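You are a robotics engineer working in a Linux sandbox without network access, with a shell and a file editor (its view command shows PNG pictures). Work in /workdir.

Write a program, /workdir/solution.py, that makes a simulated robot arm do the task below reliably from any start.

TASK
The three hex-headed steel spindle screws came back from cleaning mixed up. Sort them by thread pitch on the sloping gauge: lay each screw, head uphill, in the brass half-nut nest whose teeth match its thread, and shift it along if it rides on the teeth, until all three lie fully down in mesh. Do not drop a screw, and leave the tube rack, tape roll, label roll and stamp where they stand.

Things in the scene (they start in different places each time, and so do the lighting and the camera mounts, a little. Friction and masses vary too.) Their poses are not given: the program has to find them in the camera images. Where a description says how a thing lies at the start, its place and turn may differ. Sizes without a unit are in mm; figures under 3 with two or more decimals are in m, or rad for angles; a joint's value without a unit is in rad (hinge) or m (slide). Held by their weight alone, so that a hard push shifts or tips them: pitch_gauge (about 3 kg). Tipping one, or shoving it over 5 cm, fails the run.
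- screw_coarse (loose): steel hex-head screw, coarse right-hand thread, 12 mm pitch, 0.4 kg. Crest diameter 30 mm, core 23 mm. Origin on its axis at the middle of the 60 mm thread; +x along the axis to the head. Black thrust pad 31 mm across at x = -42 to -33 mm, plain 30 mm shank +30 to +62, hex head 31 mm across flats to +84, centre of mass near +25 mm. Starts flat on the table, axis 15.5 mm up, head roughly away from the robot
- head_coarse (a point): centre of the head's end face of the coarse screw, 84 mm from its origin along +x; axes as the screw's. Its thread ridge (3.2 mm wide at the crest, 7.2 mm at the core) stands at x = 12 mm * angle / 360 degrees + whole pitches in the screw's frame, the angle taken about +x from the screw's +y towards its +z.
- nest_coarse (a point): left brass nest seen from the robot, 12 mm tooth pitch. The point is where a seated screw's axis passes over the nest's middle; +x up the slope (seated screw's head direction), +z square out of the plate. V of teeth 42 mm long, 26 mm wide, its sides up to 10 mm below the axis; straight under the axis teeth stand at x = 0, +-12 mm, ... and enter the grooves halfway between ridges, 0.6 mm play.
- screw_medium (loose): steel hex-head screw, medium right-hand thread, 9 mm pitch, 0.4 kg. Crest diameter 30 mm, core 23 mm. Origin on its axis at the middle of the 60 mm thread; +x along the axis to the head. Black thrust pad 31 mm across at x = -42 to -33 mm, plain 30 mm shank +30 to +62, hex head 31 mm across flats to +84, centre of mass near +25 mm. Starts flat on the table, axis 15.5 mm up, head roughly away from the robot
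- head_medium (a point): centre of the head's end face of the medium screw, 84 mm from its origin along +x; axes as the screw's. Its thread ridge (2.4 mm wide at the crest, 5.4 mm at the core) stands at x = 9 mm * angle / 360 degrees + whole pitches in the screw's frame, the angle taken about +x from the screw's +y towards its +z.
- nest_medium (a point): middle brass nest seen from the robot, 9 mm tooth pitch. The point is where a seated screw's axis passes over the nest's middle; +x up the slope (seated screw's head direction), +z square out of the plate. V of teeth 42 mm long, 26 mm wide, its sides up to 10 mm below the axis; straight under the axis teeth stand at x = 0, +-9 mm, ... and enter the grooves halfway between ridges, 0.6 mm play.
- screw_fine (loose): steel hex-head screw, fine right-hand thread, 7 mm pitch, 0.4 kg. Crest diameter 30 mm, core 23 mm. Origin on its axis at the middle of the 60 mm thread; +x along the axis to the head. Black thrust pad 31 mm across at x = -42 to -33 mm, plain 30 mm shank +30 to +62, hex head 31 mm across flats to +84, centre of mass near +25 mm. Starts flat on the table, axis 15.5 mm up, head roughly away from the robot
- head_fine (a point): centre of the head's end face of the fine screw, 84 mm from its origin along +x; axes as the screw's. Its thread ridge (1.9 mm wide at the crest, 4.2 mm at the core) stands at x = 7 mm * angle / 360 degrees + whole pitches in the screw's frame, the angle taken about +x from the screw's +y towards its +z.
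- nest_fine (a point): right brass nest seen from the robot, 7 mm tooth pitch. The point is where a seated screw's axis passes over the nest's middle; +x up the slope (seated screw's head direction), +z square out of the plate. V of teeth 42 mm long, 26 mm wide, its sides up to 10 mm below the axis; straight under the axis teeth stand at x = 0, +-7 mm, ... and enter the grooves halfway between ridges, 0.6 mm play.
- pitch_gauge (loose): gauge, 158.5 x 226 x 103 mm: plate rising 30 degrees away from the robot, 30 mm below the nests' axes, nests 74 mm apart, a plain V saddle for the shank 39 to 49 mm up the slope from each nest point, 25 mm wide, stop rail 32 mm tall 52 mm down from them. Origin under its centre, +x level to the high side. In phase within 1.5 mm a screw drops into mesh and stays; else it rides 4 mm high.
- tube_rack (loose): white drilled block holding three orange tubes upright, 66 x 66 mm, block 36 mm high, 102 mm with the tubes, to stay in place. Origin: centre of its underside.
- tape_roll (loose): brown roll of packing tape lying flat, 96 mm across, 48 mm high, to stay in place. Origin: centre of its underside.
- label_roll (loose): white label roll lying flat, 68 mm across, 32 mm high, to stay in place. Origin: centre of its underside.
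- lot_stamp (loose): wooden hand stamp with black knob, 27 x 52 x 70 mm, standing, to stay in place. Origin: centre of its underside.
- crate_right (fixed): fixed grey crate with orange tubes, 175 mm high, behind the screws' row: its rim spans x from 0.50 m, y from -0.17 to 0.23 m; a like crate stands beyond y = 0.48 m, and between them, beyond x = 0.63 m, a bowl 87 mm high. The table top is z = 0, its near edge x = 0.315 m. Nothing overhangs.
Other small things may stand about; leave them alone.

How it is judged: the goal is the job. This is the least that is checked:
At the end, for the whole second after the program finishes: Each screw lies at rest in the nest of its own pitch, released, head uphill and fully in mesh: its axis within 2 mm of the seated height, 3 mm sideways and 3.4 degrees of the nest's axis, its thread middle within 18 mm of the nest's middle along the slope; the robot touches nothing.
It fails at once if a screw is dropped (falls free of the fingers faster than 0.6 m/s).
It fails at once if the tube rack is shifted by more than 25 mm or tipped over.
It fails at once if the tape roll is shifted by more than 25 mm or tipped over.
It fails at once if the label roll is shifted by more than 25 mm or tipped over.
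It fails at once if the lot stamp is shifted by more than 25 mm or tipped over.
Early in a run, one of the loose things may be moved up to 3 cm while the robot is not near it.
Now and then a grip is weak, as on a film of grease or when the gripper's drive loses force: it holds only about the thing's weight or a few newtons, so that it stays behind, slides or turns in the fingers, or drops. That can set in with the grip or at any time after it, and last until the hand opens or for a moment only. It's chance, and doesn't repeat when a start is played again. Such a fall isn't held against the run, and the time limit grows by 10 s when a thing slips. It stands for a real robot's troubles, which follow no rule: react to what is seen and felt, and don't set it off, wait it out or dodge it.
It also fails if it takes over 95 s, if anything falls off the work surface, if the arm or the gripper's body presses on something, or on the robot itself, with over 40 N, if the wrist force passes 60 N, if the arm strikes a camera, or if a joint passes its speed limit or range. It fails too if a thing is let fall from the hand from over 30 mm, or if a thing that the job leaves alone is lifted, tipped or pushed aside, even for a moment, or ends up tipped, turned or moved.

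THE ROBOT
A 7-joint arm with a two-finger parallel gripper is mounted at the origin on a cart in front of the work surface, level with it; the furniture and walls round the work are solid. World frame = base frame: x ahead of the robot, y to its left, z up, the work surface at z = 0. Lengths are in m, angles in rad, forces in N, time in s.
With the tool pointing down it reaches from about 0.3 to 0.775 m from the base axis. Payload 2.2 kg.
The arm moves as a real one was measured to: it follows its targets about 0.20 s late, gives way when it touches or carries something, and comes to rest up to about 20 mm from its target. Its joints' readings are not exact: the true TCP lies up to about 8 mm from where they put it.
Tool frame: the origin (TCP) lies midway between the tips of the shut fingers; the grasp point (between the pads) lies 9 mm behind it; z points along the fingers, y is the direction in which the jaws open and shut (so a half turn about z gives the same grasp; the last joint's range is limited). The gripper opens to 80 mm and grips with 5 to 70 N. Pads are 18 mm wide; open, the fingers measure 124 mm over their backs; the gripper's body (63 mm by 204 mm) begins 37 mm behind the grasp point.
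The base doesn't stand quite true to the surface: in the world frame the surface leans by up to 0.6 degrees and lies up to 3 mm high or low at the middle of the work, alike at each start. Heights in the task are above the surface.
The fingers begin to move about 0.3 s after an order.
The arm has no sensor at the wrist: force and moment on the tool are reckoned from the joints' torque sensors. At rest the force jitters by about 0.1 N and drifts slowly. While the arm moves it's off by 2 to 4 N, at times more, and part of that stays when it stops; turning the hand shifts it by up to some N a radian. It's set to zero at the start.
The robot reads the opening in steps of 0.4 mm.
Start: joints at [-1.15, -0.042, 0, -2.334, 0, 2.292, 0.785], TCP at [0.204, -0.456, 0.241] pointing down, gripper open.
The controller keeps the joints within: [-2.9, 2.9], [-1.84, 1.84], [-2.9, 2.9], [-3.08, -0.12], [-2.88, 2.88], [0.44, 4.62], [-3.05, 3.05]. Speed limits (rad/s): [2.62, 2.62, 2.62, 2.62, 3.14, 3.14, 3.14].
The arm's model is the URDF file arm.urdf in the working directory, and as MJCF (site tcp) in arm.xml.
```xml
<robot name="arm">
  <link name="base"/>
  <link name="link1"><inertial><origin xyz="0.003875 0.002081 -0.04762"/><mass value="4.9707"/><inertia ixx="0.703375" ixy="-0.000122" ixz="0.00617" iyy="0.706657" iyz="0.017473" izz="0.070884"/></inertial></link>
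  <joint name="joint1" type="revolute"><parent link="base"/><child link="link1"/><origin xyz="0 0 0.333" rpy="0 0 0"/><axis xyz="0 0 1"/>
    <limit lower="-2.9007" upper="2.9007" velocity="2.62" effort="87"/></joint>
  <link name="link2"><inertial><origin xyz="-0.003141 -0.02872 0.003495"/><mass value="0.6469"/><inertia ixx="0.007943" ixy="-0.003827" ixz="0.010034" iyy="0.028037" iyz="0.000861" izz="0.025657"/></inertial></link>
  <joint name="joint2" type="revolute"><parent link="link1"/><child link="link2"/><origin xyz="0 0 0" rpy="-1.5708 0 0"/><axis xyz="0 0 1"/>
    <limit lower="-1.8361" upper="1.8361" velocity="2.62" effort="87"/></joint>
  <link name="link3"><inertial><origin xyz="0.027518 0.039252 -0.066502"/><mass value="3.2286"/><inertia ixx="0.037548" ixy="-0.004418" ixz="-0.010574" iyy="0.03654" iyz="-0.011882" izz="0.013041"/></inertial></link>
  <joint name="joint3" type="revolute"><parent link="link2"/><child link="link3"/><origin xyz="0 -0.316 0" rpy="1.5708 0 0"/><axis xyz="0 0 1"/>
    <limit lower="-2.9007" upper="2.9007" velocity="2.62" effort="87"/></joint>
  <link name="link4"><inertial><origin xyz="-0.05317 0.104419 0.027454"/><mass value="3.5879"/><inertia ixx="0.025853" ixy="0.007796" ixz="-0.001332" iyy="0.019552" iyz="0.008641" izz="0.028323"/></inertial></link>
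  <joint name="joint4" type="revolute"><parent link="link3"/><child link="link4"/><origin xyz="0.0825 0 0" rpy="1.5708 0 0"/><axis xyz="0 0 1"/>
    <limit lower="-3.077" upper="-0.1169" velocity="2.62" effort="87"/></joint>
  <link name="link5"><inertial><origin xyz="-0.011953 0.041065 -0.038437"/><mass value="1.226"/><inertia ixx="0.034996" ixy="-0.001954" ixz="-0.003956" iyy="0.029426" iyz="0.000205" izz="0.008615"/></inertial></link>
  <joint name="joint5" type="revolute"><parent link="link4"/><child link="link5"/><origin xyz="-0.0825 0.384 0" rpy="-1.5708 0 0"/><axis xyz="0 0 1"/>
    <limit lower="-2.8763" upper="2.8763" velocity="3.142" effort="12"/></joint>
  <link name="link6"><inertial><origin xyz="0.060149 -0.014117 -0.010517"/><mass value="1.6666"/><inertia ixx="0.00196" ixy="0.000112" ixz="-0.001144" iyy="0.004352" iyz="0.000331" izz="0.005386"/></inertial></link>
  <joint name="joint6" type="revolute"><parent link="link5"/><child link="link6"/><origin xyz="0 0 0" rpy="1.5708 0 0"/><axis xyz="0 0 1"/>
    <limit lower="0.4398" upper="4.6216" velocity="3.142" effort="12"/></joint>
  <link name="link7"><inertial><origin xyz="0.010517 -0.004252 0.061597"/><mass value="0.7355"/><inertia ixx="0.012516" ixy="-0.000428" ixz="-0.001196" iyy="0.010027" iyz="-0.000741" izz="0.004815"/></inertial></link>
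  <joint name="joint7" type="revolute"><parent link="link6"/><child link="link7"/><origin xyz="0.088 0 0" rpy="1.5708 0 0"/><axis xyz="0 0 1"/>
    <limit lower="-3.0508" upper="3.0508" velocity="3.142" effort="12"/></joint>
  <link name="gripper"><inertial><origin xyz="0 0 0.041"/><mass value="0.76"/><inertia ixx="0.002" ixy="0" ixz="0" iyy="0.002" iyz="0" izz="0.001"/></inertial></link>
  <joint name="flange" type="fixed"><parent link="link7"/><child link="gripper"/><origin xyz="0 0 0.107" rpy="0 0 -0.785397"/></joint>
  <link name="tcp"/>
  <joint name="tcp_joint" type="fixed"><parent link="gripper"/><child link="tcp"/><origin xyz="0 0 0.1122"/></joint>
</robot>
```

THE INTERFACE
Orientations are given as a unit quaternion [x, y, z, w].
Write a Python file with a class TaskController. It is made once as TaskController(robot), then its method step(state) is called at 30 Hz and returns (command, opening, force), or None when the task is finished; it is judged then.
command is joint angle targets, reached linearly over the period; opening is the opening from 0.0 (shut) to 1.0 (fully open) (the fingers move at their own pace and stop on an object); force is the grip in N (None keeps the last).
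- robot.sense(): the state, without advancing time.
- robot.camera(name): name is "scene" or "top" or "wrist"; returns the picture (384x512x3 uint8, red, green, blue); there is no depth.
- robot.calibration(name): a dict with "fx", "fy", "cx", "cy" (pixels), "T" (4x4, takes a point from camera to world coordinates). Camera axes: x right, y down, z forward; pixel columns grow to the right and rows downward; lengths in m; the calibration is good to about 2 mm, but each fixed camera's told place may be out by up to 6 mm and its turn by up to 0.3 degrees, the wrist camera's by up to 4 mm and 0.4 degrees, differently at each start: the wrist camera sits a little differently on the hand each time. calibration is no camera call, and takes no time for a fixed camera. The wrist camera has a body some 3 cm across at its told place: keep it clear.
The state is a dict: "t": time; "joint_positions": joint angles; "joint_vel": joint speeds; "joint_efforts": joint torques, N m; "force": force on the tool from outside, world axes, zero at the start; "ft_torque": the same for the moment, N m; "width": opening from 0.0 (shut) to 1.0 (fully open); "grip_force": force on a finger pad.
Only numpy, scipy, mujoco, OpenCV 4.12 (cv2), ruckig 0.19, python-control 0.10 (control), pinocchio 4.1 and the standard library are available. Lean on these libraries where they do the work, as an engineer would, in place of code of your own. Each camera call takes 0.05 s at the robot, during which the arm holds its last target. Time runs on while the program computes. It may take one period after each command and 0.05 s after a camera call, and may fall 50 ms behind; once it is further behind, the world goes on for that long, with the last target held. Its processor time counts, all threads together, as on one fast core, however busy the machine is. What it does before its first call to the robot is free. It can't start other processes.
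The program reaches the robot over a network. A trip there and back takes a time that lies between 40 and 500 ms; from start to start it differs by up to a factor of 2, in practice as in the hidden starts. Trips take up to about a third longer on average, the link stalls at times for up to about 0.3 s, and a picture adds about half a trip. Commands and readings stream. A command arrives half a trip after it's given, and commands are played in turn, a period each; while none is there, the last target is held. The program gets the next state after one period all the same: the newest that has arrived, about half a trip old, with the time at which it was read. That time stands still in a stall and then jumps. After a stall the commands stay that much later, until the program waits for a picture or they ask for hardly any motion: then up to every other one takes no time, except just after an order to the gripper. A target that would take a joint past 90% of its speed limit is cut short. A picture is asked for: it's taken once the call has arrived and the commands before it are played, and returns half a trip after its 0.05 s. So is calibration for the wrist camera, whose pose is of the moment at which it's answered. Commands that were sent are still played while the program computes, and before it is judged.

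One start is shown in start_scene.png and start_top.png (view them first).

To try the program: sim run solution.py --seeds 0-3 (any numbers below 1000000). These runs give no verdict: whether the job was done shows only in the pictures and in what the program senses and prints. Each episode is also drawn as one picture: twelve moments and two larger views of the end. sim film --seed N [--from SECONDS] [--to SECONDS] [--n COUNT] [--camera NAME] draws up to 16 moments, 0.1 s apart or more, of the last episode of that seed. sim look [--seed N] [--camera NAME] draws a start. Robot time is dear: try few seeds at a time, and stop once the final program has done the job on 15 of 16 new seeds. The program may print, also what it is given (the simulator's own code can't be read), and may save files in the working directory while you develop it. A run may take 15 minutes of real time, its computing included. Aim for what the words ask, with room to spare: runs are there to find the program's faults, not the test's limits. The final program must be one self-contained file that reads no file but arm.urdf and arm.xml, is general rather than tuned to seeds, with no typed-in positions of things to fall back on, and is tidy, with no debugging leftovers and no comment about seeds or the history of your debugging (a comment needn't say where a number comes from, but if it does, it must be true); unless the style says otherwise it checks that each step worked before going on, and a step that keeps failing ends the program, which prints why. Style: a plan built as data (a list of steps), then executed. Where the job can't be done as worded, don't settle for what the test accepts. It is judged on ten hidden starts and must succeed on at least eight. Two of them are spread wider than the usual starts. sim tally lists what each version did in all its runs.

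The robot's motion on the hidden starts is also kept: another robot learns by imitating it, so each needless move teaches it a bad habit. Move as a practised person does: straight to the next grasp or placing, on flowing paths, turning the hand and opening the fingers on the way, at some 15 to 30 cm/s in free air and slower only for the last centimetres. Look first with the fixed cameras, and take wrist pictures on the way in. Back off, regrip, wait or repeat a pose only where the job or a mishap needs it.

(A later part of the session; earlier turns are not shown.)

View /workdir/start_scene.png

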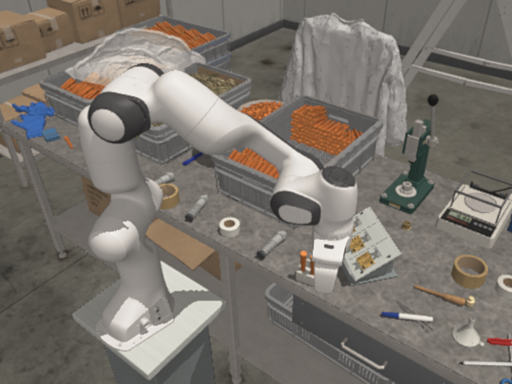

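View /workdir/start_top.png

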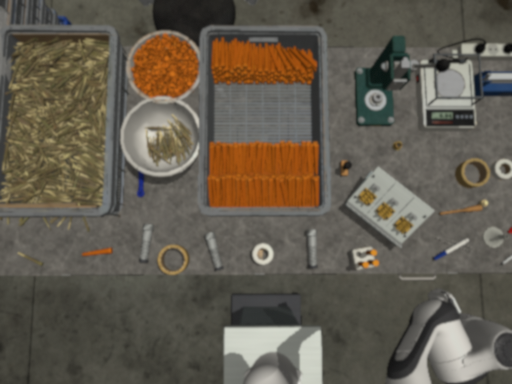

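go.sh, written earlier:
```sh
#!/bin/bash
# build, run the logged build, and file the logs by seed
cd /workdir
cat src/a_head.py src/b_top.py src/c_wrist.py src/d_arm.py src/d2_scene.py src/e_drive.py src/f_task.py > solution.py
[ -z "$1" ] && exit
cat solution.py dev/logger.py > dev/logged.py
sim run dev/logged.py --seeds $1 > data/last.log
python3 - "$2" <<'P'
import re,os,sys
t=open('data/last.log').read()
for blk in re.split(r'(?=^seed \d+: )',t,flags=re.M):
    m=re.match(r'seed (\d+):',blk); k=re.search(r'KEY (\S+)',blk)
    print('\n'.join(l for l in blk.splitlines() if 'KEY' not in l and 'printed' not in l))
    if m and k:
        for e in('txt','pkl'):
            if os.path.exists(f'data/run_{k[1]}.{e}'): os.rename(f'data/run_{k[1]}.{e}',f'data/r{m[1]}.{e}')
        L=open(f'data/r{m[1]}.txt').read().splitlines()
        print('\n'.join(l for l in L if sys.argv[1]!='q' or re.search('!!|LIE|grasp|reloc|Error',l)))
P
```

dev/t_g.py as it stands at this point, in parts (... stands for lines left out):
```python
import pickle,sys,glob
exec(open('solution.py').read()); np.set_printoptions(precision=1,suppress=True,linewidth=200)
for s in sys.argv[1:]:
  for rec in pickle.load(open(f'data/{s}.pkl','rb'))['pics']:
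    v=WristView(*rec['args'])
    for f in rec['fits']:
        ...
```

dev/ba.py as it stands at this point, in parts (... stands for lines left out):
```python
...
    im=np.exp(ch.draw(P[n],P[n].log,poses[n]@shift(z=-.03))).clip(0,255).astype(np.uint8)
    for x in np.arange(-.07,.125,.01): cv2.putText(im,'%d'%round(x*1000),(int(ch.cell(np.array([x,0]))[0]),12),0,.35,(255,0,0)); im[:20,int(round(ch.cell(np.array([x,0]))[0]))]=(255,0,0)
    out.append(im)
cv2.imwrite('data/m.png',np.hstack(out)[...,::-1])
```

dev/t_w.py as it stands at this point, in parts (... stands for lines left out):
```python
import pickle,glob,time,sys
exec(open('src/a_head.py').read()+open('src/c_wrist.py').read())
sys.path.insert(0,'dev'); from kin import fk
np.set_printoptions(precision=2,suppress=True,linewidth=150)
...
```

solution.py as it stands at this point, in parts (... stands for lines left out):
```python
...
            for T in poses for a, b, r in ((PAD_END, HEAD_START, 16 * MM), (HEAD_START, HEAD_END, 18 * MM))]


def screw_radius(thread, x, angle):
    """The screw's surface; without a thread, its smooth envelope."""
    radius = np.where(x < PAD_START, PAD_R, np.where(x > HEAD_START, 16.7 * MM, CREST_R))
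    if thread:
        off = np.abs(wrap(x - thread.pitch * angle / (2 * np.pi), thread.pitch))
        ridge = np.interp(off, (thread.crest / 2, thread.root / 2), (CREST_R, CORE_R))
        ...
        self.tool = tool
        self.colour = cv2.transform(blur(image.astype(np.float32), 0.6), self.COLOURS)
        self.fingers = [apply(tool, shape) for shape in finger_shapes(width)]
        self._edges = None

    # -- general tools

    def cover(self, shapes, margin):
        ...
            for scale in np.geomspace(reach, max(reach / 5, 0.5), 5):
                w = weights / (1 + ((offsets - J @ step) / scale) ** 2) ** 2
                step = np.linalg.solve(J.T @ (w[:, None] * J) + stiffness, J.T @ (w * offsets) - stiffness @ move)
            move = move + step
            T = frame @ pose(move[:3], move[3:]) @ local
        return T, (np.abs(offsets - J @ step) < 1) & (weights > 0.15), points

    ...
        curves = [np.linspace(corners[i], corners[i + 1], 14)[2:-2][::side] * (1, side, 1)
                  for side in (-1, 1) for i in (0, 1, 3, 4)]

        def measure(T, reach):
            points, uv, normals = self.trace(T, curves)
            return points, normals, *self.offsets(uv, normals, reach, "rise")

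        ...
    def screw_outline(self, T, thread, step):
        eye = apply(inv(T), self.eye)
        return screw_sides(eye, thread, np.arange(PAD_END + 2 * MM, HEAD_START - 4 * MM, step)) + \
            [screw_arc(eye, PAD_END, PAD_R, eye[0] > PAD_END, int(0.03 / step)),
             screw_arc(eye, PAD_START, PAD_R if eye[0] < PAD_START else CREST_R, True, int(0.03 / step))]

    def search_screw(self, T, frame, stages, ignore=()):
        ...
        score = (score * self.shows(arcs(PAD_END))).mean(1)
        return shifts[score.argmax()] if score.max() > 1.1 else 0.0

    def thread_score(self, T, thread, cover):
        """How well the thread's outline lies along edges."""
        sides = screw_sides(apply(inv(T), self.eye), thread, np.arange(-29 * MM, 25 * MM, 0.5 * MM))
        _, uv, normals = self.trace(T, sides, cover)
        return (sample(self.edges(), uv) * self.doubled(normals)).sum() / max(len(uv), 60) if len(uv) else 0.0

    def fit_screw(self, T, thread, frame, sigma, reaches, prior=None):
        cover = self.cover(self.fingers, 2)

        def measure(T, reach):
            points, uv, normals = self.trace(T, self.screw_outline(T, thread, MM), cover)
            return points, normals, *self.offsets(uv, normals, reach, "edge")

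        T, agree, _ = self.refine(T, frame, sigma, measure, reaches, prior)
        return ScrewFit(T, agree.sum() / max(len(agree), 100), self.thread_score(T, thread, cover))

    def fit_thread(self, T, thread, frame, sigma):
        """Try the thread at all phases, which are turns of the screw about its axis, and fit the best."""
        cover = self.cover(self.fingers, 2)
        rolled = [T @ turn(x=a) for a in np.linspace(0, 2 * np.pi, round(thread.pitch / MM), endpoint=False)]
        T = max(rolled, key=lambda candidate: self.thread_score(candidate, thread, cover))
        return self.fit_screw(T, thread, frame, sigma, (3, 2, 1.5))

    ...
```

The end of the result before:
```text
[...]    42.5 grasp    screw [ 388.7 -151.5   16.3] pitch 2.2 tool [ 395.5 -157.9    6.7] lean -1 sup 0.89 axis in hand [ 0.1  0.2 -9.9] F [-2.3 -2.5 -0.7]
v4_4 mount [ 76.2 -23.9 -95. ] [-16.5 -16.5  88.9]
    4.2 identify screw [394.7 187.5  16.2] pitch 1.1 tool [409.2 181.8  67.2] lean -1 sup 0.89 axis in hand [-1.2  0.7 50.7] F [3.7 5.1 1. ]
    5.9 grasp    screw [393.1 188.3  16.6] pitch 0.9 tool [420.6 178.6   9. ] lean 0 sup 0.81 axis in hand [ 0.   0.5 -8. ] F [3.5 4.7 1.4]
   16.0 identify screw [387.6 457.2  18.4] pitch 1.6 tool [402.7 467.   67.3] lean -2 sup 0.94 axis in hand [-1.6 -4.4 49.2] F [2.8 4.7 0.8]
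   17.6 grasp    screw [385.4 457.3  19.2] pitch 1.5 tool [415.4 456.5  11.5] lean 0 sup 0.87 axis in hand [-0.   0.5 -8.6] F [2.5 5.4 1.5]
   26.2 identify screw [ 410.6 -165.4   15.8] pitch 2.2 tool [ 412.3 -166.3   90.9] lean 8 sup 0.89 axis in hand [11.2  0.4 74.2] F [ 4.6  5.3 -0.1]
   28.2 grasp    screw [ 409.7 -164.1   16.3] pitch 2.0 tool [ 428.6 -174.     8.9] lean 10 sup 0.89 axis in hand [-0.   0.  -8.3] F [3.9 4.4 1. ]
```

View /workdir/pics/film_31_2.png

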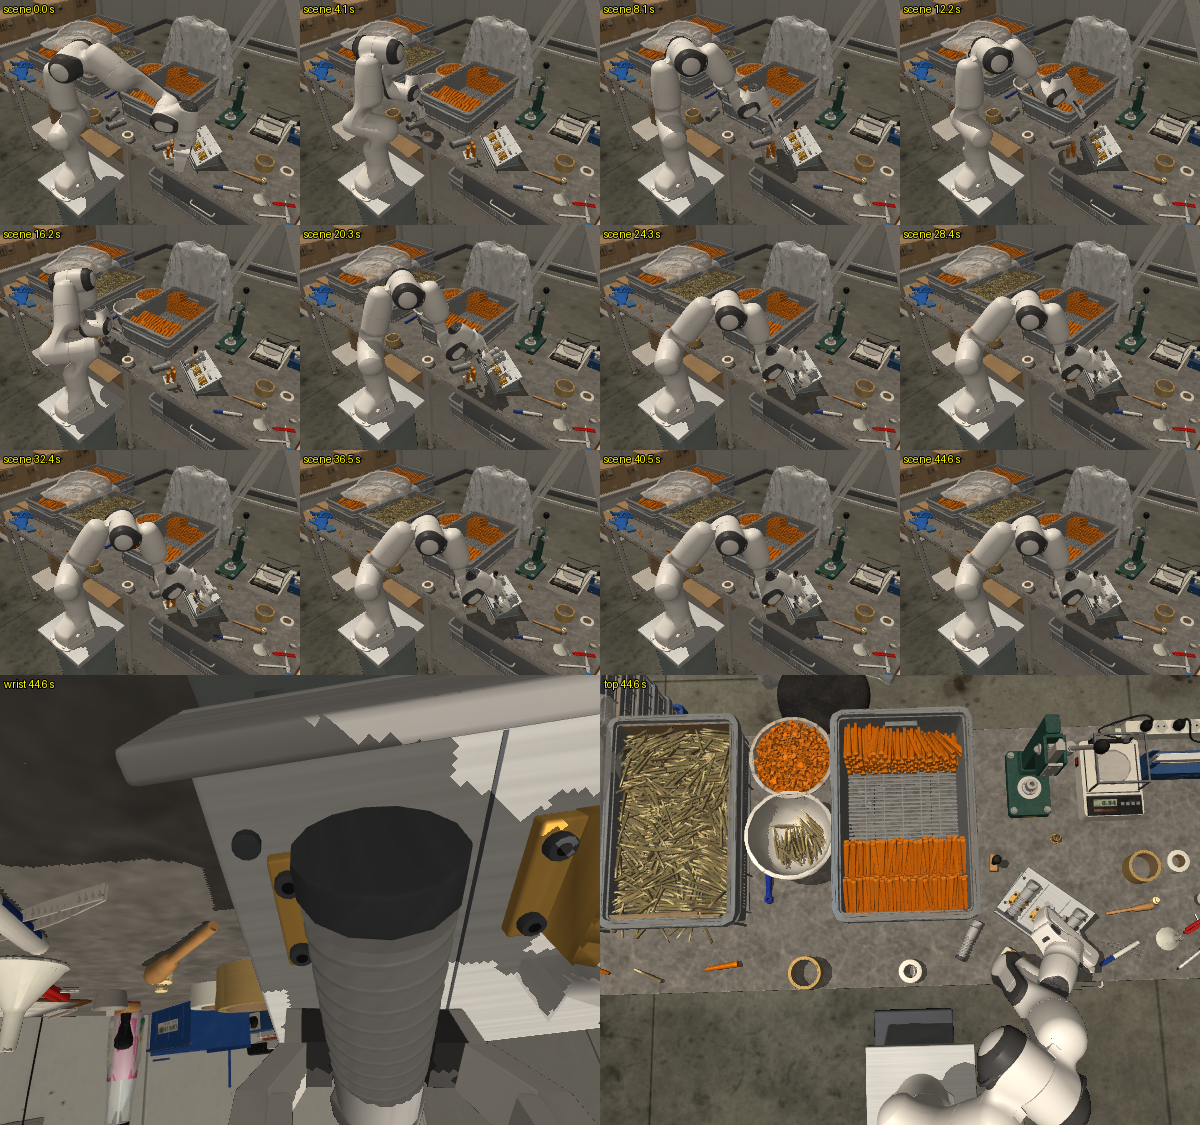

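```bash
cd /workdir && cat > dev/t_res.py <<'E'
import pickle,sys
exec(open('solution.py').read()); np.set_printoptions(precision=1,suppress=True,linewidth=200)
import matplotlib; matplotlib.use('Agg'); import matplotlib.pyplot as plt
cases=[('old_r0',15.2),('old_r0',45.8),('v4_2',22.5),('v4_4',11.6),('v4_4',23.8),('v4_1',16.4),('v4_4',33.0),('v4_3',34)]
fig,ax=plt.subplots(len(cases),2,figsize=(18,18),gridspec_kw={'width_ratios':[3,1]})
for (s,t),a in zip(cases,ax):
    rec=min(pickle.load(open(f'data/{s}.pkl','rb'))['pics'],key=lambda r:abs(r['t']-t)); v=WristView(*rec['args'])
    f=[f for f in rec['fits'] if f[0]=='fit_held'][-1]; th=Thread(*f[2]); G=[f for f in rec['fits'] if f[0]=='gauge'][-1][3][0]
    N=G@shift(y=th.nest_y); lie=inv(N)@f[3][0]
    # slide along the viewing ray down to z=-1, then fit only x and roll
    eye=apply(inv(N),v.eye); p=lie[:3,3]; p=eye+(p-eye)*(eye[2]+0.001)/(eye[2]-p[2])
    T=N@pose((p[0],0,-.001),(roll_of(lie),0,0))
    fit=v.fit_screw(T,th,N,(.003,1e-6,1e-6,.3,1e-6,1e-6),(4,3,2)); T=fit.T
    cover=v.cover(v.fingers,2); eye=apply(inv(T),v.eye)
    for i,c in enumerate(v.screw_outline(T,th,.5*MM)):
        P,uv,n=v.trace(T,[c],cover)
        if not len(uv): continue
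        o,w=v.offsets(uv,n,3,'edge'); d=apply(inv(v.T),P)[:,2]/v.K[0,0]*1000; loc=apply(inv(T),P)
        if i<2:
            axis=v.project(apply(T,loc*(1,0,0))); sg=np.sign(((uv-axis)*n).sum(1))
            a[0].scatter(loc[:,0]*1000,o*d*sg,s=w*20,c='rb'[i])
        else:
            dx=v.project(apply(T,loc+(.001,0,0)))-uv; sg=np.sign((dx*n).sum(1))
            a[1].scatter(np.arange(len(o)),o*d*sg,s=w*20,c='gk'[i-2])
    a[0].set_title(f'{s} {t} pitch {th.pitch} eye {eye[0]*1000:.0f} lie z {lie[2,3]*1000:.1f} sup {fit.support:.2f}'); [ (x.grid(),x.set_ylim(-1.2,1.2)) for x in a]
plt.tight_layout(); plt.savefig('data/m.png',dpi=90)
E
python3 dev/t_res.py; cat dev/ba.py | head -60
```

View /workdir/data/m.png

```text
import pickle,glob,time,sys
exec(open('src/a_head.py').read())
from scipy.optimize import least_squares
np.set_printoptions(precision=2,suppress=True,linewidth=150)
log,pics=pickle.load(open('data/p1.pkl','rb')); P={p[0]:View(p[1],p[2],p[2]['T']) for p in pics}
# hand-picked in the 5x crop of g2
z=lambda u,v:((u+.5)/5-.5+110,(v+.5)/5-.5+60)
def model(g):
    a,b,zs,x1,x2,c,zp,l0,l1,ly=g
    pts=[(sx*a,y+sy*b,zs) for y in(-74,0,74) for sy in(-1,1) for sx in(-1,1)]+[(x,s*c,zp) for s in(-1,1) for x in(x1,x2)]+[(x,s*ly,-30) for s in(-1,1) for x in(l0,l1)]
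    return np.array(pts)*MM
g0=np.array([15,18,-24,-25,65,105,-28,-48,95,37.])
obs2={0:(212,511),1:(249,767),2:(601,505),3:(614,763),4:(954,497),5:(945,760),6:(1357,489),7:(1324,755),8:(1722,483),9:(1668,748),12:(128,389),13:(246,1132),16:(772,183),17:(788,1296),18:(1545,161),19:(1373,1296)}
G0=pose((.527,-.352,.07),(0,0,-40*DEG))@turn(y=-SLOPE)
k=list(obs2); uv=np.array([z(*obs2[i]) for i in k])
r=least_squares(lambda x:np.r_[(P['g2'].project(apply(G0@pose(x[:3],x[3:6]),model(x[6:])[k]))-uv).ravel(),(x[6:]-g0)*.02],np.r_[np.zeros(6),g0]); print(r.x[:6]*1000,r.x[6:],np.std(r.fun))
G=G0@pose(r.x[:3],r.x[3:6]); g=r.x[6:]; names=['g1','g2','g3','h0','h1','h2']; poses={n:G.copy() for n in names}
for it in range(3):
  O={}
  for n in names:
    v=P[n]; gr=v.grey(); uv=v.project(apply(poses[n],model(g))); o={}
    for i,p in enumerate(uv[:16]):
        if not v.shows(p,10): continue
        dist=(inv(v.T)@np.r_[apply(poses[n],model(g)[i]),1])[2]; rad=(1.7 if i<12 else 4)*MM*289/dist
        s=blur(gr,rad*1.3)-blur(gr,rad*.6); R=5 if it==0 else 2; a,b=np.round(p).astype(int); c,val=peaks(s[b-R-1:b+R+2,a-R-1:a+R+2],3,.12)
        if len(c): o[i]=c[0]+(a-R-1,b-R-1)
    if n=='g2': o.update({i:np.array(z(*obs2[i])) for i in range(16,20)})
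    O[n]=o
  def res(x):
    return np.concatenate([(P[n].project(apply(poses[n]@pose(x[10+6*j:13+6*j],x[13+6*j:16+6*j]),model(x[:10])[list(O[n])]))-np.array(list(O[n].values()))).ravel() for j,n in enumerate(names)]+[x[10:]*20])
  r=least_squares(res,np.r_[g,np.zeros(6*len(names))],loss='cauchy',f_scale=.3,x_scale='jac'); g=r.x[:10]; print(g,np.median(np.abs(r.fun[:-36])))
  for j,n in enumerate(names): poses[n]=poses[n]@pose(r.x[10+6*j:13+6*j],r.x[13+6*j:16+6*j])
for n in names: print(n,list(O[n]),twist(inv(poses['g2'])@poses[n])*1000)
print(poses['g2'][:3,3]*1000, np.arcsin(poses['g2'][2,:2])/DEG)
pickle.dump(poses,open('data/gp.pkl','wb'))
ch=Chart((-.075,-.13),(.125,.13),.00025); out=[]
for n in('g1','g2'):
    im=np.exp(ch.draw(P[n],P[n].log,poses[n]@shift(z=-.03))).clip(0,255).astype(np.uint8)
    for x in np.arange(-.07,.125,.01): cv2.putText(im,'%d'%round(x*1000),(int(ch.cell(np.array([x,0]))[0]),12),0,.35,(255,0,0)); im[:20,int(round(ch.cell(np.array([x,0]))[0]))]=(255,0,0)
    out.append(im)
cv2.imwrite('data/m.png',np.hstack(out)[...,::-1])
```

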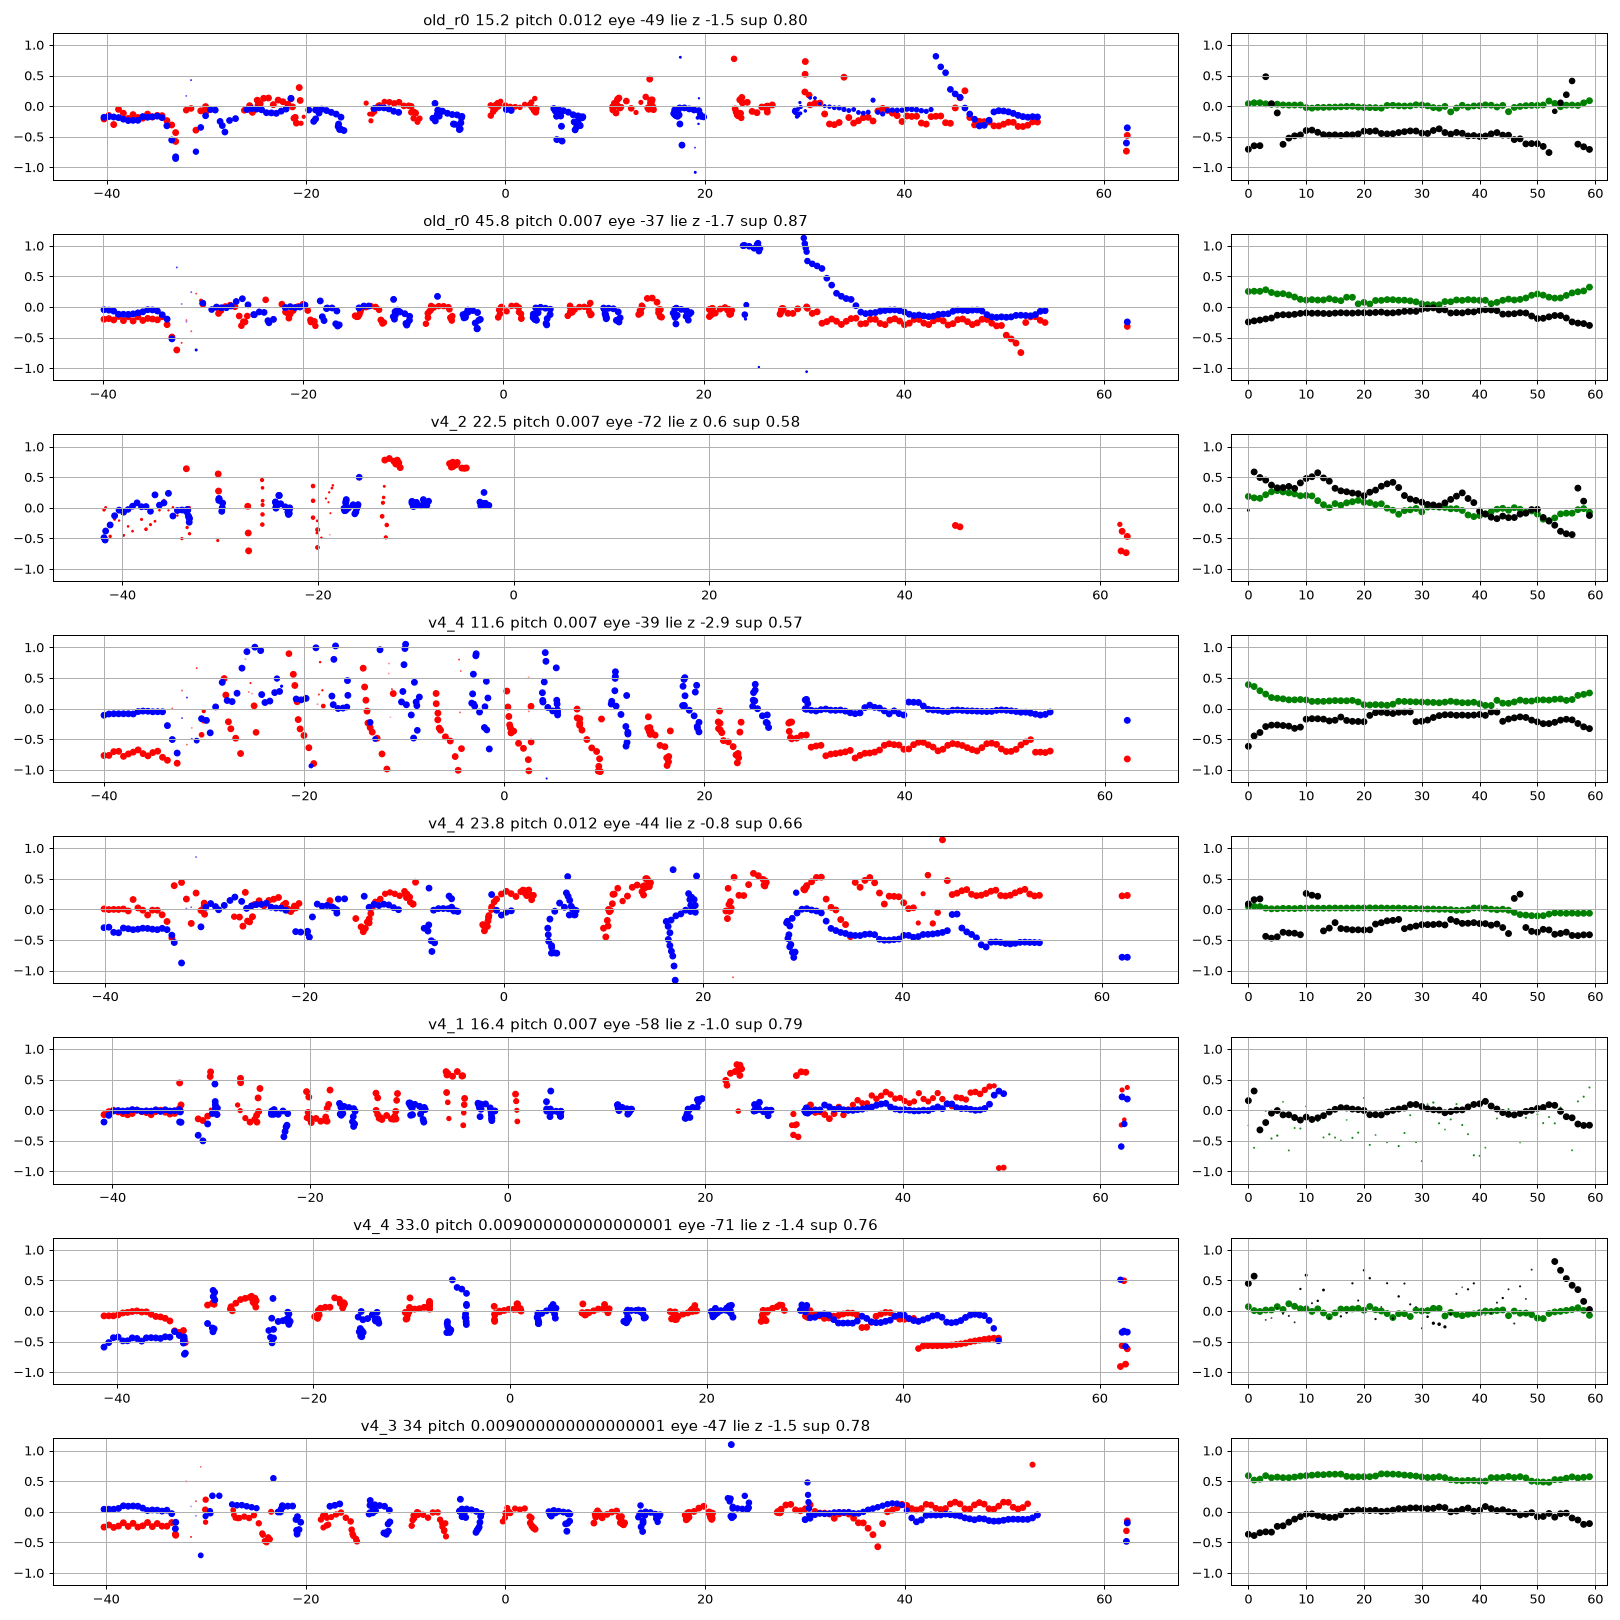

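```bash
cd /workdir && python3 - <<'E'
p='src/c_wrist.py'; s=open(p).read()
s=s.replace('''    radius = np.where(x < PAD_START, PAD_R, np.where(x > HEAD_START, 16.7 * MM, CREST_R))
''','''    radius = np.where(x < PAD_START, PAD_R, np.where(x > HEAD_START, 16.8 * MM, CREST_R)) - FACETS
''')
s=s.replace('''def screw_radius(''','''FACETS = 0.12 * MM             # the smooth parts look this much thinner than they are


def screw_radius(''')
s=s.replace("screw_arc(eye, PAD_END, PAD_R, eye[0] > PAD_END","screw_arc(eye, PAD_END, PAD_R - FACETS, eye[0] > PAD_END").replace("PAD_R if eye[0] < PAD_START else CREST_R, True","PAD_R - FACETS if eye[0] < PAD_START else CREST_R, True")
s=s.replace('''    def thread_score(self, T, thread, cover):
        """How well the thread's outline lies along edges."""
        sides = screw_sides(apply(inv(T), self.eye), thread, np.arange(-29 * MM, 25 * MM, 0.5 * MM))
        _, uv, normals = self.trace(T, sides, cover)
''','''    def past_fingers(self, T, curves):
        """As trace, for curves that the fingers hide only where they are nearer to the camera."""
        points, uv, normals = self.trace(T, curves)
        keep = (sample(self.finger_cover, uv) == 0) | (apply(inv(self.tool), points)[:, 0] > 11 * MM) \\
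            if len(uv) else []
        return points[keep], uv[keep], normals[keep]

    def thread_score(self, T, thread):
        """How well the thread's outline lies along edges."""
        sides = screw_sides(apply(inv(T), self.eye), thread, np.arange(-29 * MM, 25 * MM, 0.5 * MM))
        _, uv, normals = self.past_fingers(T, sides)
''')
s=s.replace('''        cover = self.cover(self.fingers, 2)

        def measure(T, reach):
            points, uv, normals = self.trace(T, self.screw_outline(T, thread, MM), cover)''','''        def measure(T, reach):
            points, uv, normals = self.past_fingers(T, self.screw_outline(T, thread, MM))''')
s=s.replace("self.thread_score(T, thread, cover))","self.thread_score(T, thread))").replace('''        cover = self.cover(self.fingers, 2)
        rolled''','''        rolled''').replace("self.thread_score(candidate, thread, cover)","self.thread_score(candidate, thread)")
s=s.replace('''        self._edges = None

''','''        self.finger_cover = self.cover(self.fingers, 2)
        self._edges = None

''',1)
open(p,'w').write(s)
E
dev/go.sh
cat > dev/cal.py <<'E'
import pickle,sys
src=open('solution.py').read().replace("            move = move + step\n","            move = move + step; self.info=(J.T@(w[:,None]*J),frame@pose(move[:3]))\n")
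exec(src); np.set_printoptions(precision=2,suppress=True,linewidth=200)
arm=Arm(); OBS=[]; TOP=[]
for s in sys.argv[1:]:
  L=pickle.load(open(f'data/{s}.pkl','rb')); k=0; prev=None
  for rec in L['pics']:
    v=WristView(*rec['args']); F=[f for f in rec['fits'] if f[0]!='gauge']
    for f in rec['fits']:
        if f[0]=='gauge':
            a=f[1]; T=v.fit_gauge(f[3][0],a[1],a[2],0,0.05)
            if T is not None and (s,)!=('v4_1',) or T is not None and not 24<rec['t']<41 :
                if s=='v4_2' and rec['t']>24: continue
                OBS.append((s,'g',rec['q'],rec['args'][3],inv(v.T)@T,v.info[0],inv(v.T)@v.info[1],rec['t']))
    if rec['step']=='identify':
        f=max(F,key=lambda f:f[3][2]+f[3][1]); k+=1; th=Thread(*f[2]); fit=v.fit_screw(f[3][0],th,upright(f[3][0]),(.01,.01,.01,1,.1,.1),(2,1.5)); prev=fit.T
        if fit.support>.8:
            OBS.append((s,k,rec['q'],rec['args'][3],inv(v.T)@fit.T,v.info[0],inv(v.T)@v.info[1],rec['t']))
            if rec.get('finds') and k<=3 and rec['finds'][0][0][0][2,3]==PAD_R and len(rec['finds'])==1: TOP.append((s,k,rec['finds'][0][0][0]))
    if rec['step']=='grasp':
        f=[f for f in F if f[0]=='fit_held'][-1]; fit=v.fit_screw(f[3][0],Thread(*f[2]),upright(f[3][0]),(.01,.01,.01,1,.1,.1),(2,1.5))
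        print(s,rec['t'],'%.2f -> %.2f'%(f[3][1],fit.support),f[3][0][2,3]*1e3,fit.T[2,3]*1e3,fit.T[2,0]/DEG)
        if fit.support>.78: OBS.append((s,k,rec['q'],rec['args'][3],inv(v.T)@fit.T,v.info[0],inv(v.T)@v.info[1],-rec['t']))
  t,img,K,T,q=L['tops'][1]; tv=TopView(View(img.astype(np.uint8),dict(fx=K[0,0],fy=K[1,1],cx=K[0,2],cy=K[1,2]),T),arm.spheres(q)); TOP.append((s,'g',tv.gauge()))
pickle.dump((OBS,TOP),open('data/cal.pkl','wb')); print(len(OBS),len(TOP))
E
python3 dev/cal.py old_r0 v4_1 v4_2 v4_3 v4_4
cat > dev/cal2.py <<'E'
import pickle,sys
exec(open('solution.py').read()); np.set_printoptions(precision=2,suppress=True,linewidth=200)
from scipy.optimize import least_squares
from scipy.linalg import sqrtm
arm=Arm(); OBS,TOP=pickle.load(open('data/cal.pkl','rb')); BASE=getattr(Arm,'OFFSETS',np.zeros(7))
seeds=sorted({o[0] for o in OBS}); objs=sorted({(o[0],str(o[1])) for o in OBS})
init={}
for o in OBS:
    T=arm.fk(o[2])@o[3]@o[4]; init.setdefault((o[0],str(o[1])),(T[0,3],T[1,3],heading(T)))
W=[]
for o in OBS:
    C=np.linalg.inv(o[5]/(.5**2 if o[1]=='g' else 1.0**2)+np.eye(6)*1)
    C+=np.diag(np.r_[[.25e-3]*3,[.002]*3]**2)
    if o[7]<0: C[1,1]+=.002**2; C[5,5]+=.03**2; C[0,0]+=.0003**2
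    W.append(np.real(sqrtm(np.linalg.inv(C))))
def run(per_seed,common=0.012,verbose=False):
    n=len(seeds)
    def un(x): return x[:7],x[7:11],x[11:11+15*n].reshape(n,15),x[11+15*n:].reshape(-1,3)
    def res(x,show=False):
        d,pl,S,O=un(x); r=[d/common,pl/[.003,.007,.007,.003],(S/np.r_[[.0045]*3,[.0004]*3,[.005]*2,[per_seed]*7]).ravel()]
        P=pose((.45,0,pl[0]),(pl[1],pl[2],0))@shift(x=-.45); Ts={}
        for k,p in zip(objs,O):
            a=np.array(init[k])+p; Ts[k]=P@(pose((*a[:2],NEST_HEIGHT+pl[3]),(0,0,a[2]))@turn(y=-SLOPE) if k[1]=='g' else lying(*a))
        for o,w in zip(OBS,W):
            s=S[seeds.index(o[0])]; cam=arm.fk(o[2]+d+s[8:])@pose(s[3:6],s[:3])@o[3]; M=cam@o[4]; T=Ts[o[0],str(o[1])]
            if o[1]!='g': T=T@turn(x=roll_of(inv(T)@M))
            F=cam@o[6]; e=twist(inv(F)@T@inv(M)@F); r.append(w@e)
            if show: print(o[0],o[1],'%.1f'%o[7],e*[1e3,1e3,1e3,57,57,57],'%.1f'%np.linalg.norm(w@e))
        for sd,k,T in TOP:
            if (sd,str(k)) in Ts and T is not None:
                e=(Ts[sd,str(k)]-T)[:2,3]; r.append((e-S[seeds.index(sd)][6:8])/.002)
                if show: print('top',sd,k,e*1e3)
        return np.concatenate(r)
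    r=least_squares(res,np.zeros(11+15*n+3*len(objs)),loss='soft_l1',x_scale=.003,max_nfev=25); d,pl,S,O=un(r.x)
    H=r.jac.T@r.jac; cov=np.linalg.inv(H); ev=r.cost+.5*np.linalg.slogdet(H)[1]+7*n*np.log(per_seed)+7*np.log(common)
    print('per seed',per_seed,'common',common,'cost %.1f negevidence %.1f'%(r.cost,ev),'\n d deg',d/DEG,'sd',np.sqrt(np.diag(cov))[:7]/DEG,'\n plane',pl*[1e3,57,57,1e3]); print(np.c_[S[:,:3]/DEG,S[:,3:8]*1e3,S[:,8:]/DEG])
    if verbose: res(r.x,True); print(repr(np.round(d*1000,1)))
    for q in (OBS[0][2],OBS[3][2]): print(' tcp err',pose_error(arm.fk(q+d),arm.fk(q))*[1e3,1e3,1e3,57,57,57])
run(1e-5,verbose=True); run(.002); run(.008,1e-5)
E
OMP_NUM_THREADS=1 python3 dev/cal2.py
```

```text
old_r0 5.775 0.67 -> 0.66 18.044679546044218 17.674131028405824 2.5089910979777494
old_r0 9.7417 0.83 -> 0.95 17.560794340034654 17.538268303913814 1.43549236787278
old_r0 21.4 0.73 -> 0.77 20.053282107643746 20.236530252494923 2.218622659519579
old_r0 40.9333 0.95 -> 0.95 15.702740962064064 15.77286710158567 1.3067510239278468
v4_1 6.3 0.82 -> 0.84 18.842532854866068 18.856522983086926 1.9683309175906711
v4_1 20.7333 0.56 -> 0.57 15.535432487176704 15.563669066748542 3.4249433211833322
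v4_1 46.25 0.89 -> 0.94 15.783643777301865 15.893789833039545 1.1317253904740041
v4_1 62.65 0.95 -> 0.97 18.366610204399922 18.61287490158577 1.4942079783996778
v4_2 5.6333 0.74 -> 0.84 15.785274793602117 16.189277295042707 0.7506472362103723
v4_2 16.4833 0.84 -> 0.85 19.755056998643965 19.3235421342872 1.9813220222772825
v4_3 6.5917 0.86 -> 0.88 19.745163285483194 20.131307431605187 2.0752645083498678
v4_3 15.8583 0.87 -> 0.87 19.738828399513174 20.12724791333601 2.0624397860417005
v4_3 27.6333 0.85 -> 0.86 18.907062845307493 18.9175611931759 2.008782370485247
v4_3 38.6083 0.11 -> 0.12 14.809084236738096 16.250624655720173 -0.596513011348986
v4_3 42.4667 0.89 -> 0.98 16.32668526036821 16.224252001056705 1.8910564691302048
v4_4 5.9083 0.81 -> 0.85 16.635009311976674 17.068713060947406 0.9093459019641467
v4_4 17.6083 0.87 -> 0.93 19.198232718055845 19.548477199090936 1.510879965999104
v4_4 28.1833 0.89 -> 0.90 16.317434649201516 16.5229093932524 1.9077574050803103
69 15
per seed 1e-05 common 0.012 cost 190.8 negevidence 1072.5 
 d deg [ 0.12  0.29  0.12  0.27  1.38 -1.08 -0.55] sd [0.13 0.09 0.05 0.08 0.11 0.11 0.17] 
 plane [-1.6   0.36  0.26  1.91]
[[-0.3   0.08 -0.   -0.63  0.13  0.09  0.22 -1.97  0.   -0.    0.    0.    0.    0.   -0.  ]
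 [-0.13 -0.06  0.14  0.31  0.04 -0.11  5.45 -3.53  0.    0.   -0.   -0.    0.   -0.    0.  ]
 [ 0.41  0.07 -0.22  0.21  0.   -0.46 -1.78 -3.67  0.   -0.    0.    0.   -0.   -0.   -0.  ]
 [-0.34  0.34  0.01  0.13 -0.07 -0.04  1.31  4.4  -0.    0.   -0.   -0.    0.   -0.    0.  ]
 [-0.08  0.02 -0.02  0.13 -0.   -0.49  7.01 -2.47 -0.   -0.    0.    0.   -0.    0.   -0.  ]]
old_r0 2 8.1 [-0.    0.   -0.21 -0.    0.34  0.05] 1.1
old_r0 2 -9.7 [-0.13  0.86 -0.25  0.    0.49  0.54] 2.7
old_r0 g 13.1 [-0.05 -0.07 -0.06 -0.25 -0.06 -0.14] 1.8
old_r0 g 14.5 [ 0.12 -0.07  0.13 -0.17 -0.22 -0.09] 2.0
old_r0 g 15.2 [-0.02 -0.15  0.12 -0.14 -0.1  -0.13] 1.7
old_r0 3 19.7 [ 0.09  0.02 -0.17 -0.   -0.52 -0.05] 1.7
old_r0 g 25.9 [ 0.15  0.05 -0.05  0.13  0.4   0.09] 1.6
old_r0 g 27.4 [0.22 0.09 0.09 0.18 0.18 0.09] 1.8
old_r0 g 28.2 [ 0.07 -0.03 -0.1   0.26 -0.12  0.21] 2.2
old_r0 4 30.4 [-0.86 -0.41  2.83  0.    0.82  0.1 ] 3.7
old_r0 5 36.6 [ 0.01  0.02 -0.27 -0.    0.17  0.02] 0.8
old_r0 6 39.1 [-0.16 -0.04  0.3   0.    0.83  0.1 ] 3.0
old_r0 6 -40.9 [ 0.01  0.75 -0.48  0.    0.51  0.63] 2.4
old_r0 g 43.6 [-0.15 -0.08 -0.18  0.18  0.07  0.16] 1.4
old_r0 g 45.1 [-0.04  0.02  0.18  0.1  -0.08  0.05] 0.9
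old_r0 g 45.8 [-0.08 -0.01  0.12  0.27 -0.18  0.23] 1.8
v4_1 1 4.5 [-0.08 -0.12  0.8   0.    0.29  0.03] 1.8
v4_1 1 -6.3 [-0.07  2.45 -0.51 -0.01  0.95  1.7 ] 5.3
v4_1 g 10.7 [-0.31 -0.01 -0.09  0.08 -0.13 -0.15] 1.8
v4_1 g 12.1 [-0.04 -0.04  0.01  0.11 -0.01  0.1 ] 1.0
v4_1 g 12.8 [-0.05  0.05 -0.19  0.07 -0.45 -0.34] 2.9
v4_1 g 13.6 [-0.11  0.02 -0.1   0.06 -0.03  0.08] 1.0
v4_1 g 14.9 [ 0.01 -0.03  0.03  0.04 -0.12  0.07] 1.1
v4_1 g 16.4 [-0.03  0.16  0.05  0.07 -0.25 -0.1 ] 1.7
v4_1 2 19.1 [-0.11 -0.11  0.62 -0.   -1.91 -0.17] 5.2
v4_1 g 23.2 [ 0.47 -0.35 -0.46  0.4   0.24  0.23] 2.6
v4_1 3 44.6 [ 0.07  0.08 -0.67  0.    0.13  0.02] 1.3
v4_1 3 -46.2 [ 0.02  0.99 -0.15 -0.    0.42  0.39] 2.2
v4_1 g 49.0 [ 0.41  0.22 -0.11 -0.19  0.92 -0.22] 3.5
v4_1 g 50.5 [ 0.12 -0.09 -0.06 -0.03 -0.13  0.04] 1.0
v4_1 5 61.1 [-0.09 -0.01  0.26  0.    0.61  0.04] 2.3
v4_1 5 -62.6 [ 0.07 -0.3  -0.11  0.    0.63  0.06] 3.2
v4_1 g 67.0 [ 0.14  0.11  0.17 -0.3   0.31 -0.15] 2.2
v4_1 g 68.5 [ 0.2  -0.26  0.28  0.26 -1.12  1.  ] 5.7
v4_2 1 4.0 [-0.13 -0.2   1.89  0.   -0.17 -0.03] 3.3
v4_2 1 -5.6 [-0.18 -0.88  0.81  0.   -0.01 -0.04] 2.3
v4_2 g 9.1 [ 0.05 -0.02 -0.22 -0.17 -0.1  -0.07] 1.3
v4_2 g 10.7 [ 0.09 -0.04  0.09 -0.08 -0.11 -0.02] 1.0
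v4_2 2 14.5 [-0.76 -0.05  3.33  0.    0.28  0.01] 4.3
v4_2 2 -16.5 [ 0.07 -0.2  -1.06  0.    1.03  2.21] 5.8
v4_2 g 21.2 [-0.06  0.1   0.02  0.06 -0.05  0.11] 0.8
v4_3 1 5.0 [ 0.09 -0.02  0.18  0.    0.42  0.04] 1.7
v4_3 1 -6.6 [-0.42  1.59 -0.39  0.    0.49  0.23] 2.7
v4_3 2 14.2 [ 0.07 -0.02  0.11  0.    0.48  0.04] 1.7
v4_3 2 -15.9 [-0.33  1.62 -0.39  0.    0.48  0.19] 2.6
v4_3 g 20.5 [-0.23  0.01 -0.36  0.25 -0.28  0.26] 3.6
v4_3 g 22.0 [-0.12 -0.01  0.11  0.68 -0.3   0.65] 4.1
v4_3 3 25.6 [-0.19 -0.21  0.8   0.    0.45  0.09] 2.3
v4_3 3 -27.6 [-0.06  2.94 -0.73 -0.    0.59  1.72] 4.1
v4_3 g 32.5 [-0.11  0.12  0.   -0.21 -0.53 -0.21] 2.2
v4_3 g 34.0 [-0.18  0.08  0.52 -0.12 -0.89 -0.12] 4.4
v4_3 4 36.5 [-0.1  -0.02  0.19  0.    0.64  0.08] 2.3
v4_3 5 40.5 [ 0.08 -0.03  0.24  0.    0.62  0.02] 2.4
v4_3 5 -42.5 [-0.8   1.56 -0.43  0.01  0.94  1.23] 4.4
v4_3 g 45.4 [ 0.45  0.09 -0.14 -0.27  1.24 -0.66] 4.0
v4_3 g 46.9 [-0.87  0.22  0.37 -0.49  0.05 -0.95] 3.4
v4_4 1 4.2 [-0.08 -0.12  0.62 -0.    0.26  0.03] 1.3
v4_4 1 -5.9 [-0.03 -0.17  0.09  0.    0.23  0.07] 1.2
v4_4 g 9.9 [-0.07 -0.34  0.02  0.86  0.22  0.75] 6.3
v4_4 g 11.6 [-0.06 -0.36  0.3   0.98 -0.2   0.82] 4.9
v4_4 2 16.0 [-0.08  0.01  0.21 -0.    0.48  0.02] 1.8
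v4_4 2 -17.6 [ 0.16  0.13 -0.62  0.    0.44  0.23] 2.5
v4_4 g 22.2 [ 0.23  0.08 -0.33 -0.64  0.18 -0.35] 4.0
v4_4 g 23.8 [ 0.09  0.07  0.28 -0.46 -0.22 -0.12] 3.2
v4_4 3 26.2 [-0.02  0.03 -0.85  0.01  1.54  0.02] 4.2
v4_4 3 -28.2 [ 0.17 -0.18 -0.8   0.01  1.22  1.49] 5.1
v4_4 g 30.8 [-0.17  0.54 -0.21 -0.38 -0.46 -0.4 ] 2.8
v4_4 g 32.3 [-0.02 -0.05  0.08  0.17 -0.38  0.13] 2.2
v4_4 g 33.0 [-0.18  0.23 -0.04  0.03 -0.44 -0.21] 2.3
top old_r0 g [ 0.26 -2.26]
top v4_1 1 [ 6.86 -3.89]
top v4_1 2 [ 5.95 -3.69]
top v4_1 3 [-0.98 10.27]
top v4_1 g [  6.4  -10.75]
top v4_2 1 [-1.25 -4.21]
top v4_2 2 [-1.64 -4.52]
top v4_2 g [-2.8  -2.77]
top v4_3 1 [1.78 3.44]
top v4_3 3 [1.03 7.61]
top v4_3 g [1.35 4.1 ]
top v4_4 1 [ 7.03 -1.04]
top v4_4 2 [ 4.47 -3.31]
top v4_4 3 [ 7.6  -1.35]
top v4_4 g [ 9.9  -5.82]
array([  2.1,   5.1,   2.1,   4.6,  24. , -18.8,  -9.7])
 tcp err [-3.12  0.59 -2.69  0.1   1.18 -0.51]
 tcp err [-1.35  1.12 -5.01  0.86  0.85 -0.49]
per seed 0.002 common 0.012 cost 188.8 negevidence 1078.2 
 d deg [ 0.09  0.29  0.15  0.27  1.38 -1.08 -0.59] sd [0.15 0.11 0.08 0.1  0.13 0.13 0.18] 
 plane [-1.67  0.36  0.25  1.87]
[[-0.29  0.11 -0.   -0.44  0.09  0.21  0.42 -1.69  0.01 -0.    0.03 -0.01  0.02  0.06 -0.  ]
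 [-0.12 -0.08  0.08  0.22  0.04 -0.23  5.42 -3.53  0.02  0.02 -0.03  0.    0.05 -0.    0.02]
 [ 0.41  0.05 -0.17  0.28 -0.01 -0.3  -1.81 -3.35  0.02 -0.02  0.02  0.   -0.06 -0.03 -0.03]
 [-0.33  0.3   0.   -0.01 -0.07 -0.27  1.2   4.3   0.    0.03 -0.02 -0.    0.02 -0.04  0.  ]
 [-0.07  0.03 -0.    0.25 -0.02 -0.21  7.13 -2.7  -0.06 -0.02  0.01  0.01 -0.01  0.   -0.  ]]
 tcp err [-3.11  0.63 -2.71  0.11  1.18 -0.49]
 tcp err [-1.32  1.11 -5.    0.86  0.84 -0.47]
per seed 0.008 common 1e-05 cost 202.1 negevidence 1104.7 
 d deg [ 0.  0.  0.  0.  0. -0. -0.] sd [0. 0. 0. 0. 0. 0. 0.] 
 plane [-1.15  0.37  0.16  2.03]
[[-0.3   0.43 -0.04 -0.13  0.07  0.19 -0.14 -1.17  0.11  0.16  0.11 -0.07  0.95 -0.42 -0.12]
 [-0.2  -0.01 -0.07  0.18  0.06 -0.15  6.43 -2.83  0.25  0.28  0.08  0.28  1.4  -0.92 -0.24]
 [ 0.28 -0.09 -0.09  0.29  0.   -0.05 -1.06 -3.3   0.14  0.16  0.15  0.44  0.85 -1.55 -0.36]
 [-0.4   0.26 -0.07 -0.11 -0.04 -0.26  1.39  4.4   0.08  0.23  0.14  0.21  1.11 -1.11 -0.25]
 [-0.04  0.1  -0.09  0.29  0.04 -0.06  6.98 -3.76 -0.24  0.12  0.26  0.06  1.17 -0.86 -0.31]]
 tcp err [-0.  0. -0.  0.  0.  0.]
 tcp err [ 0.  0. -0.  0.  0. -0.]
```

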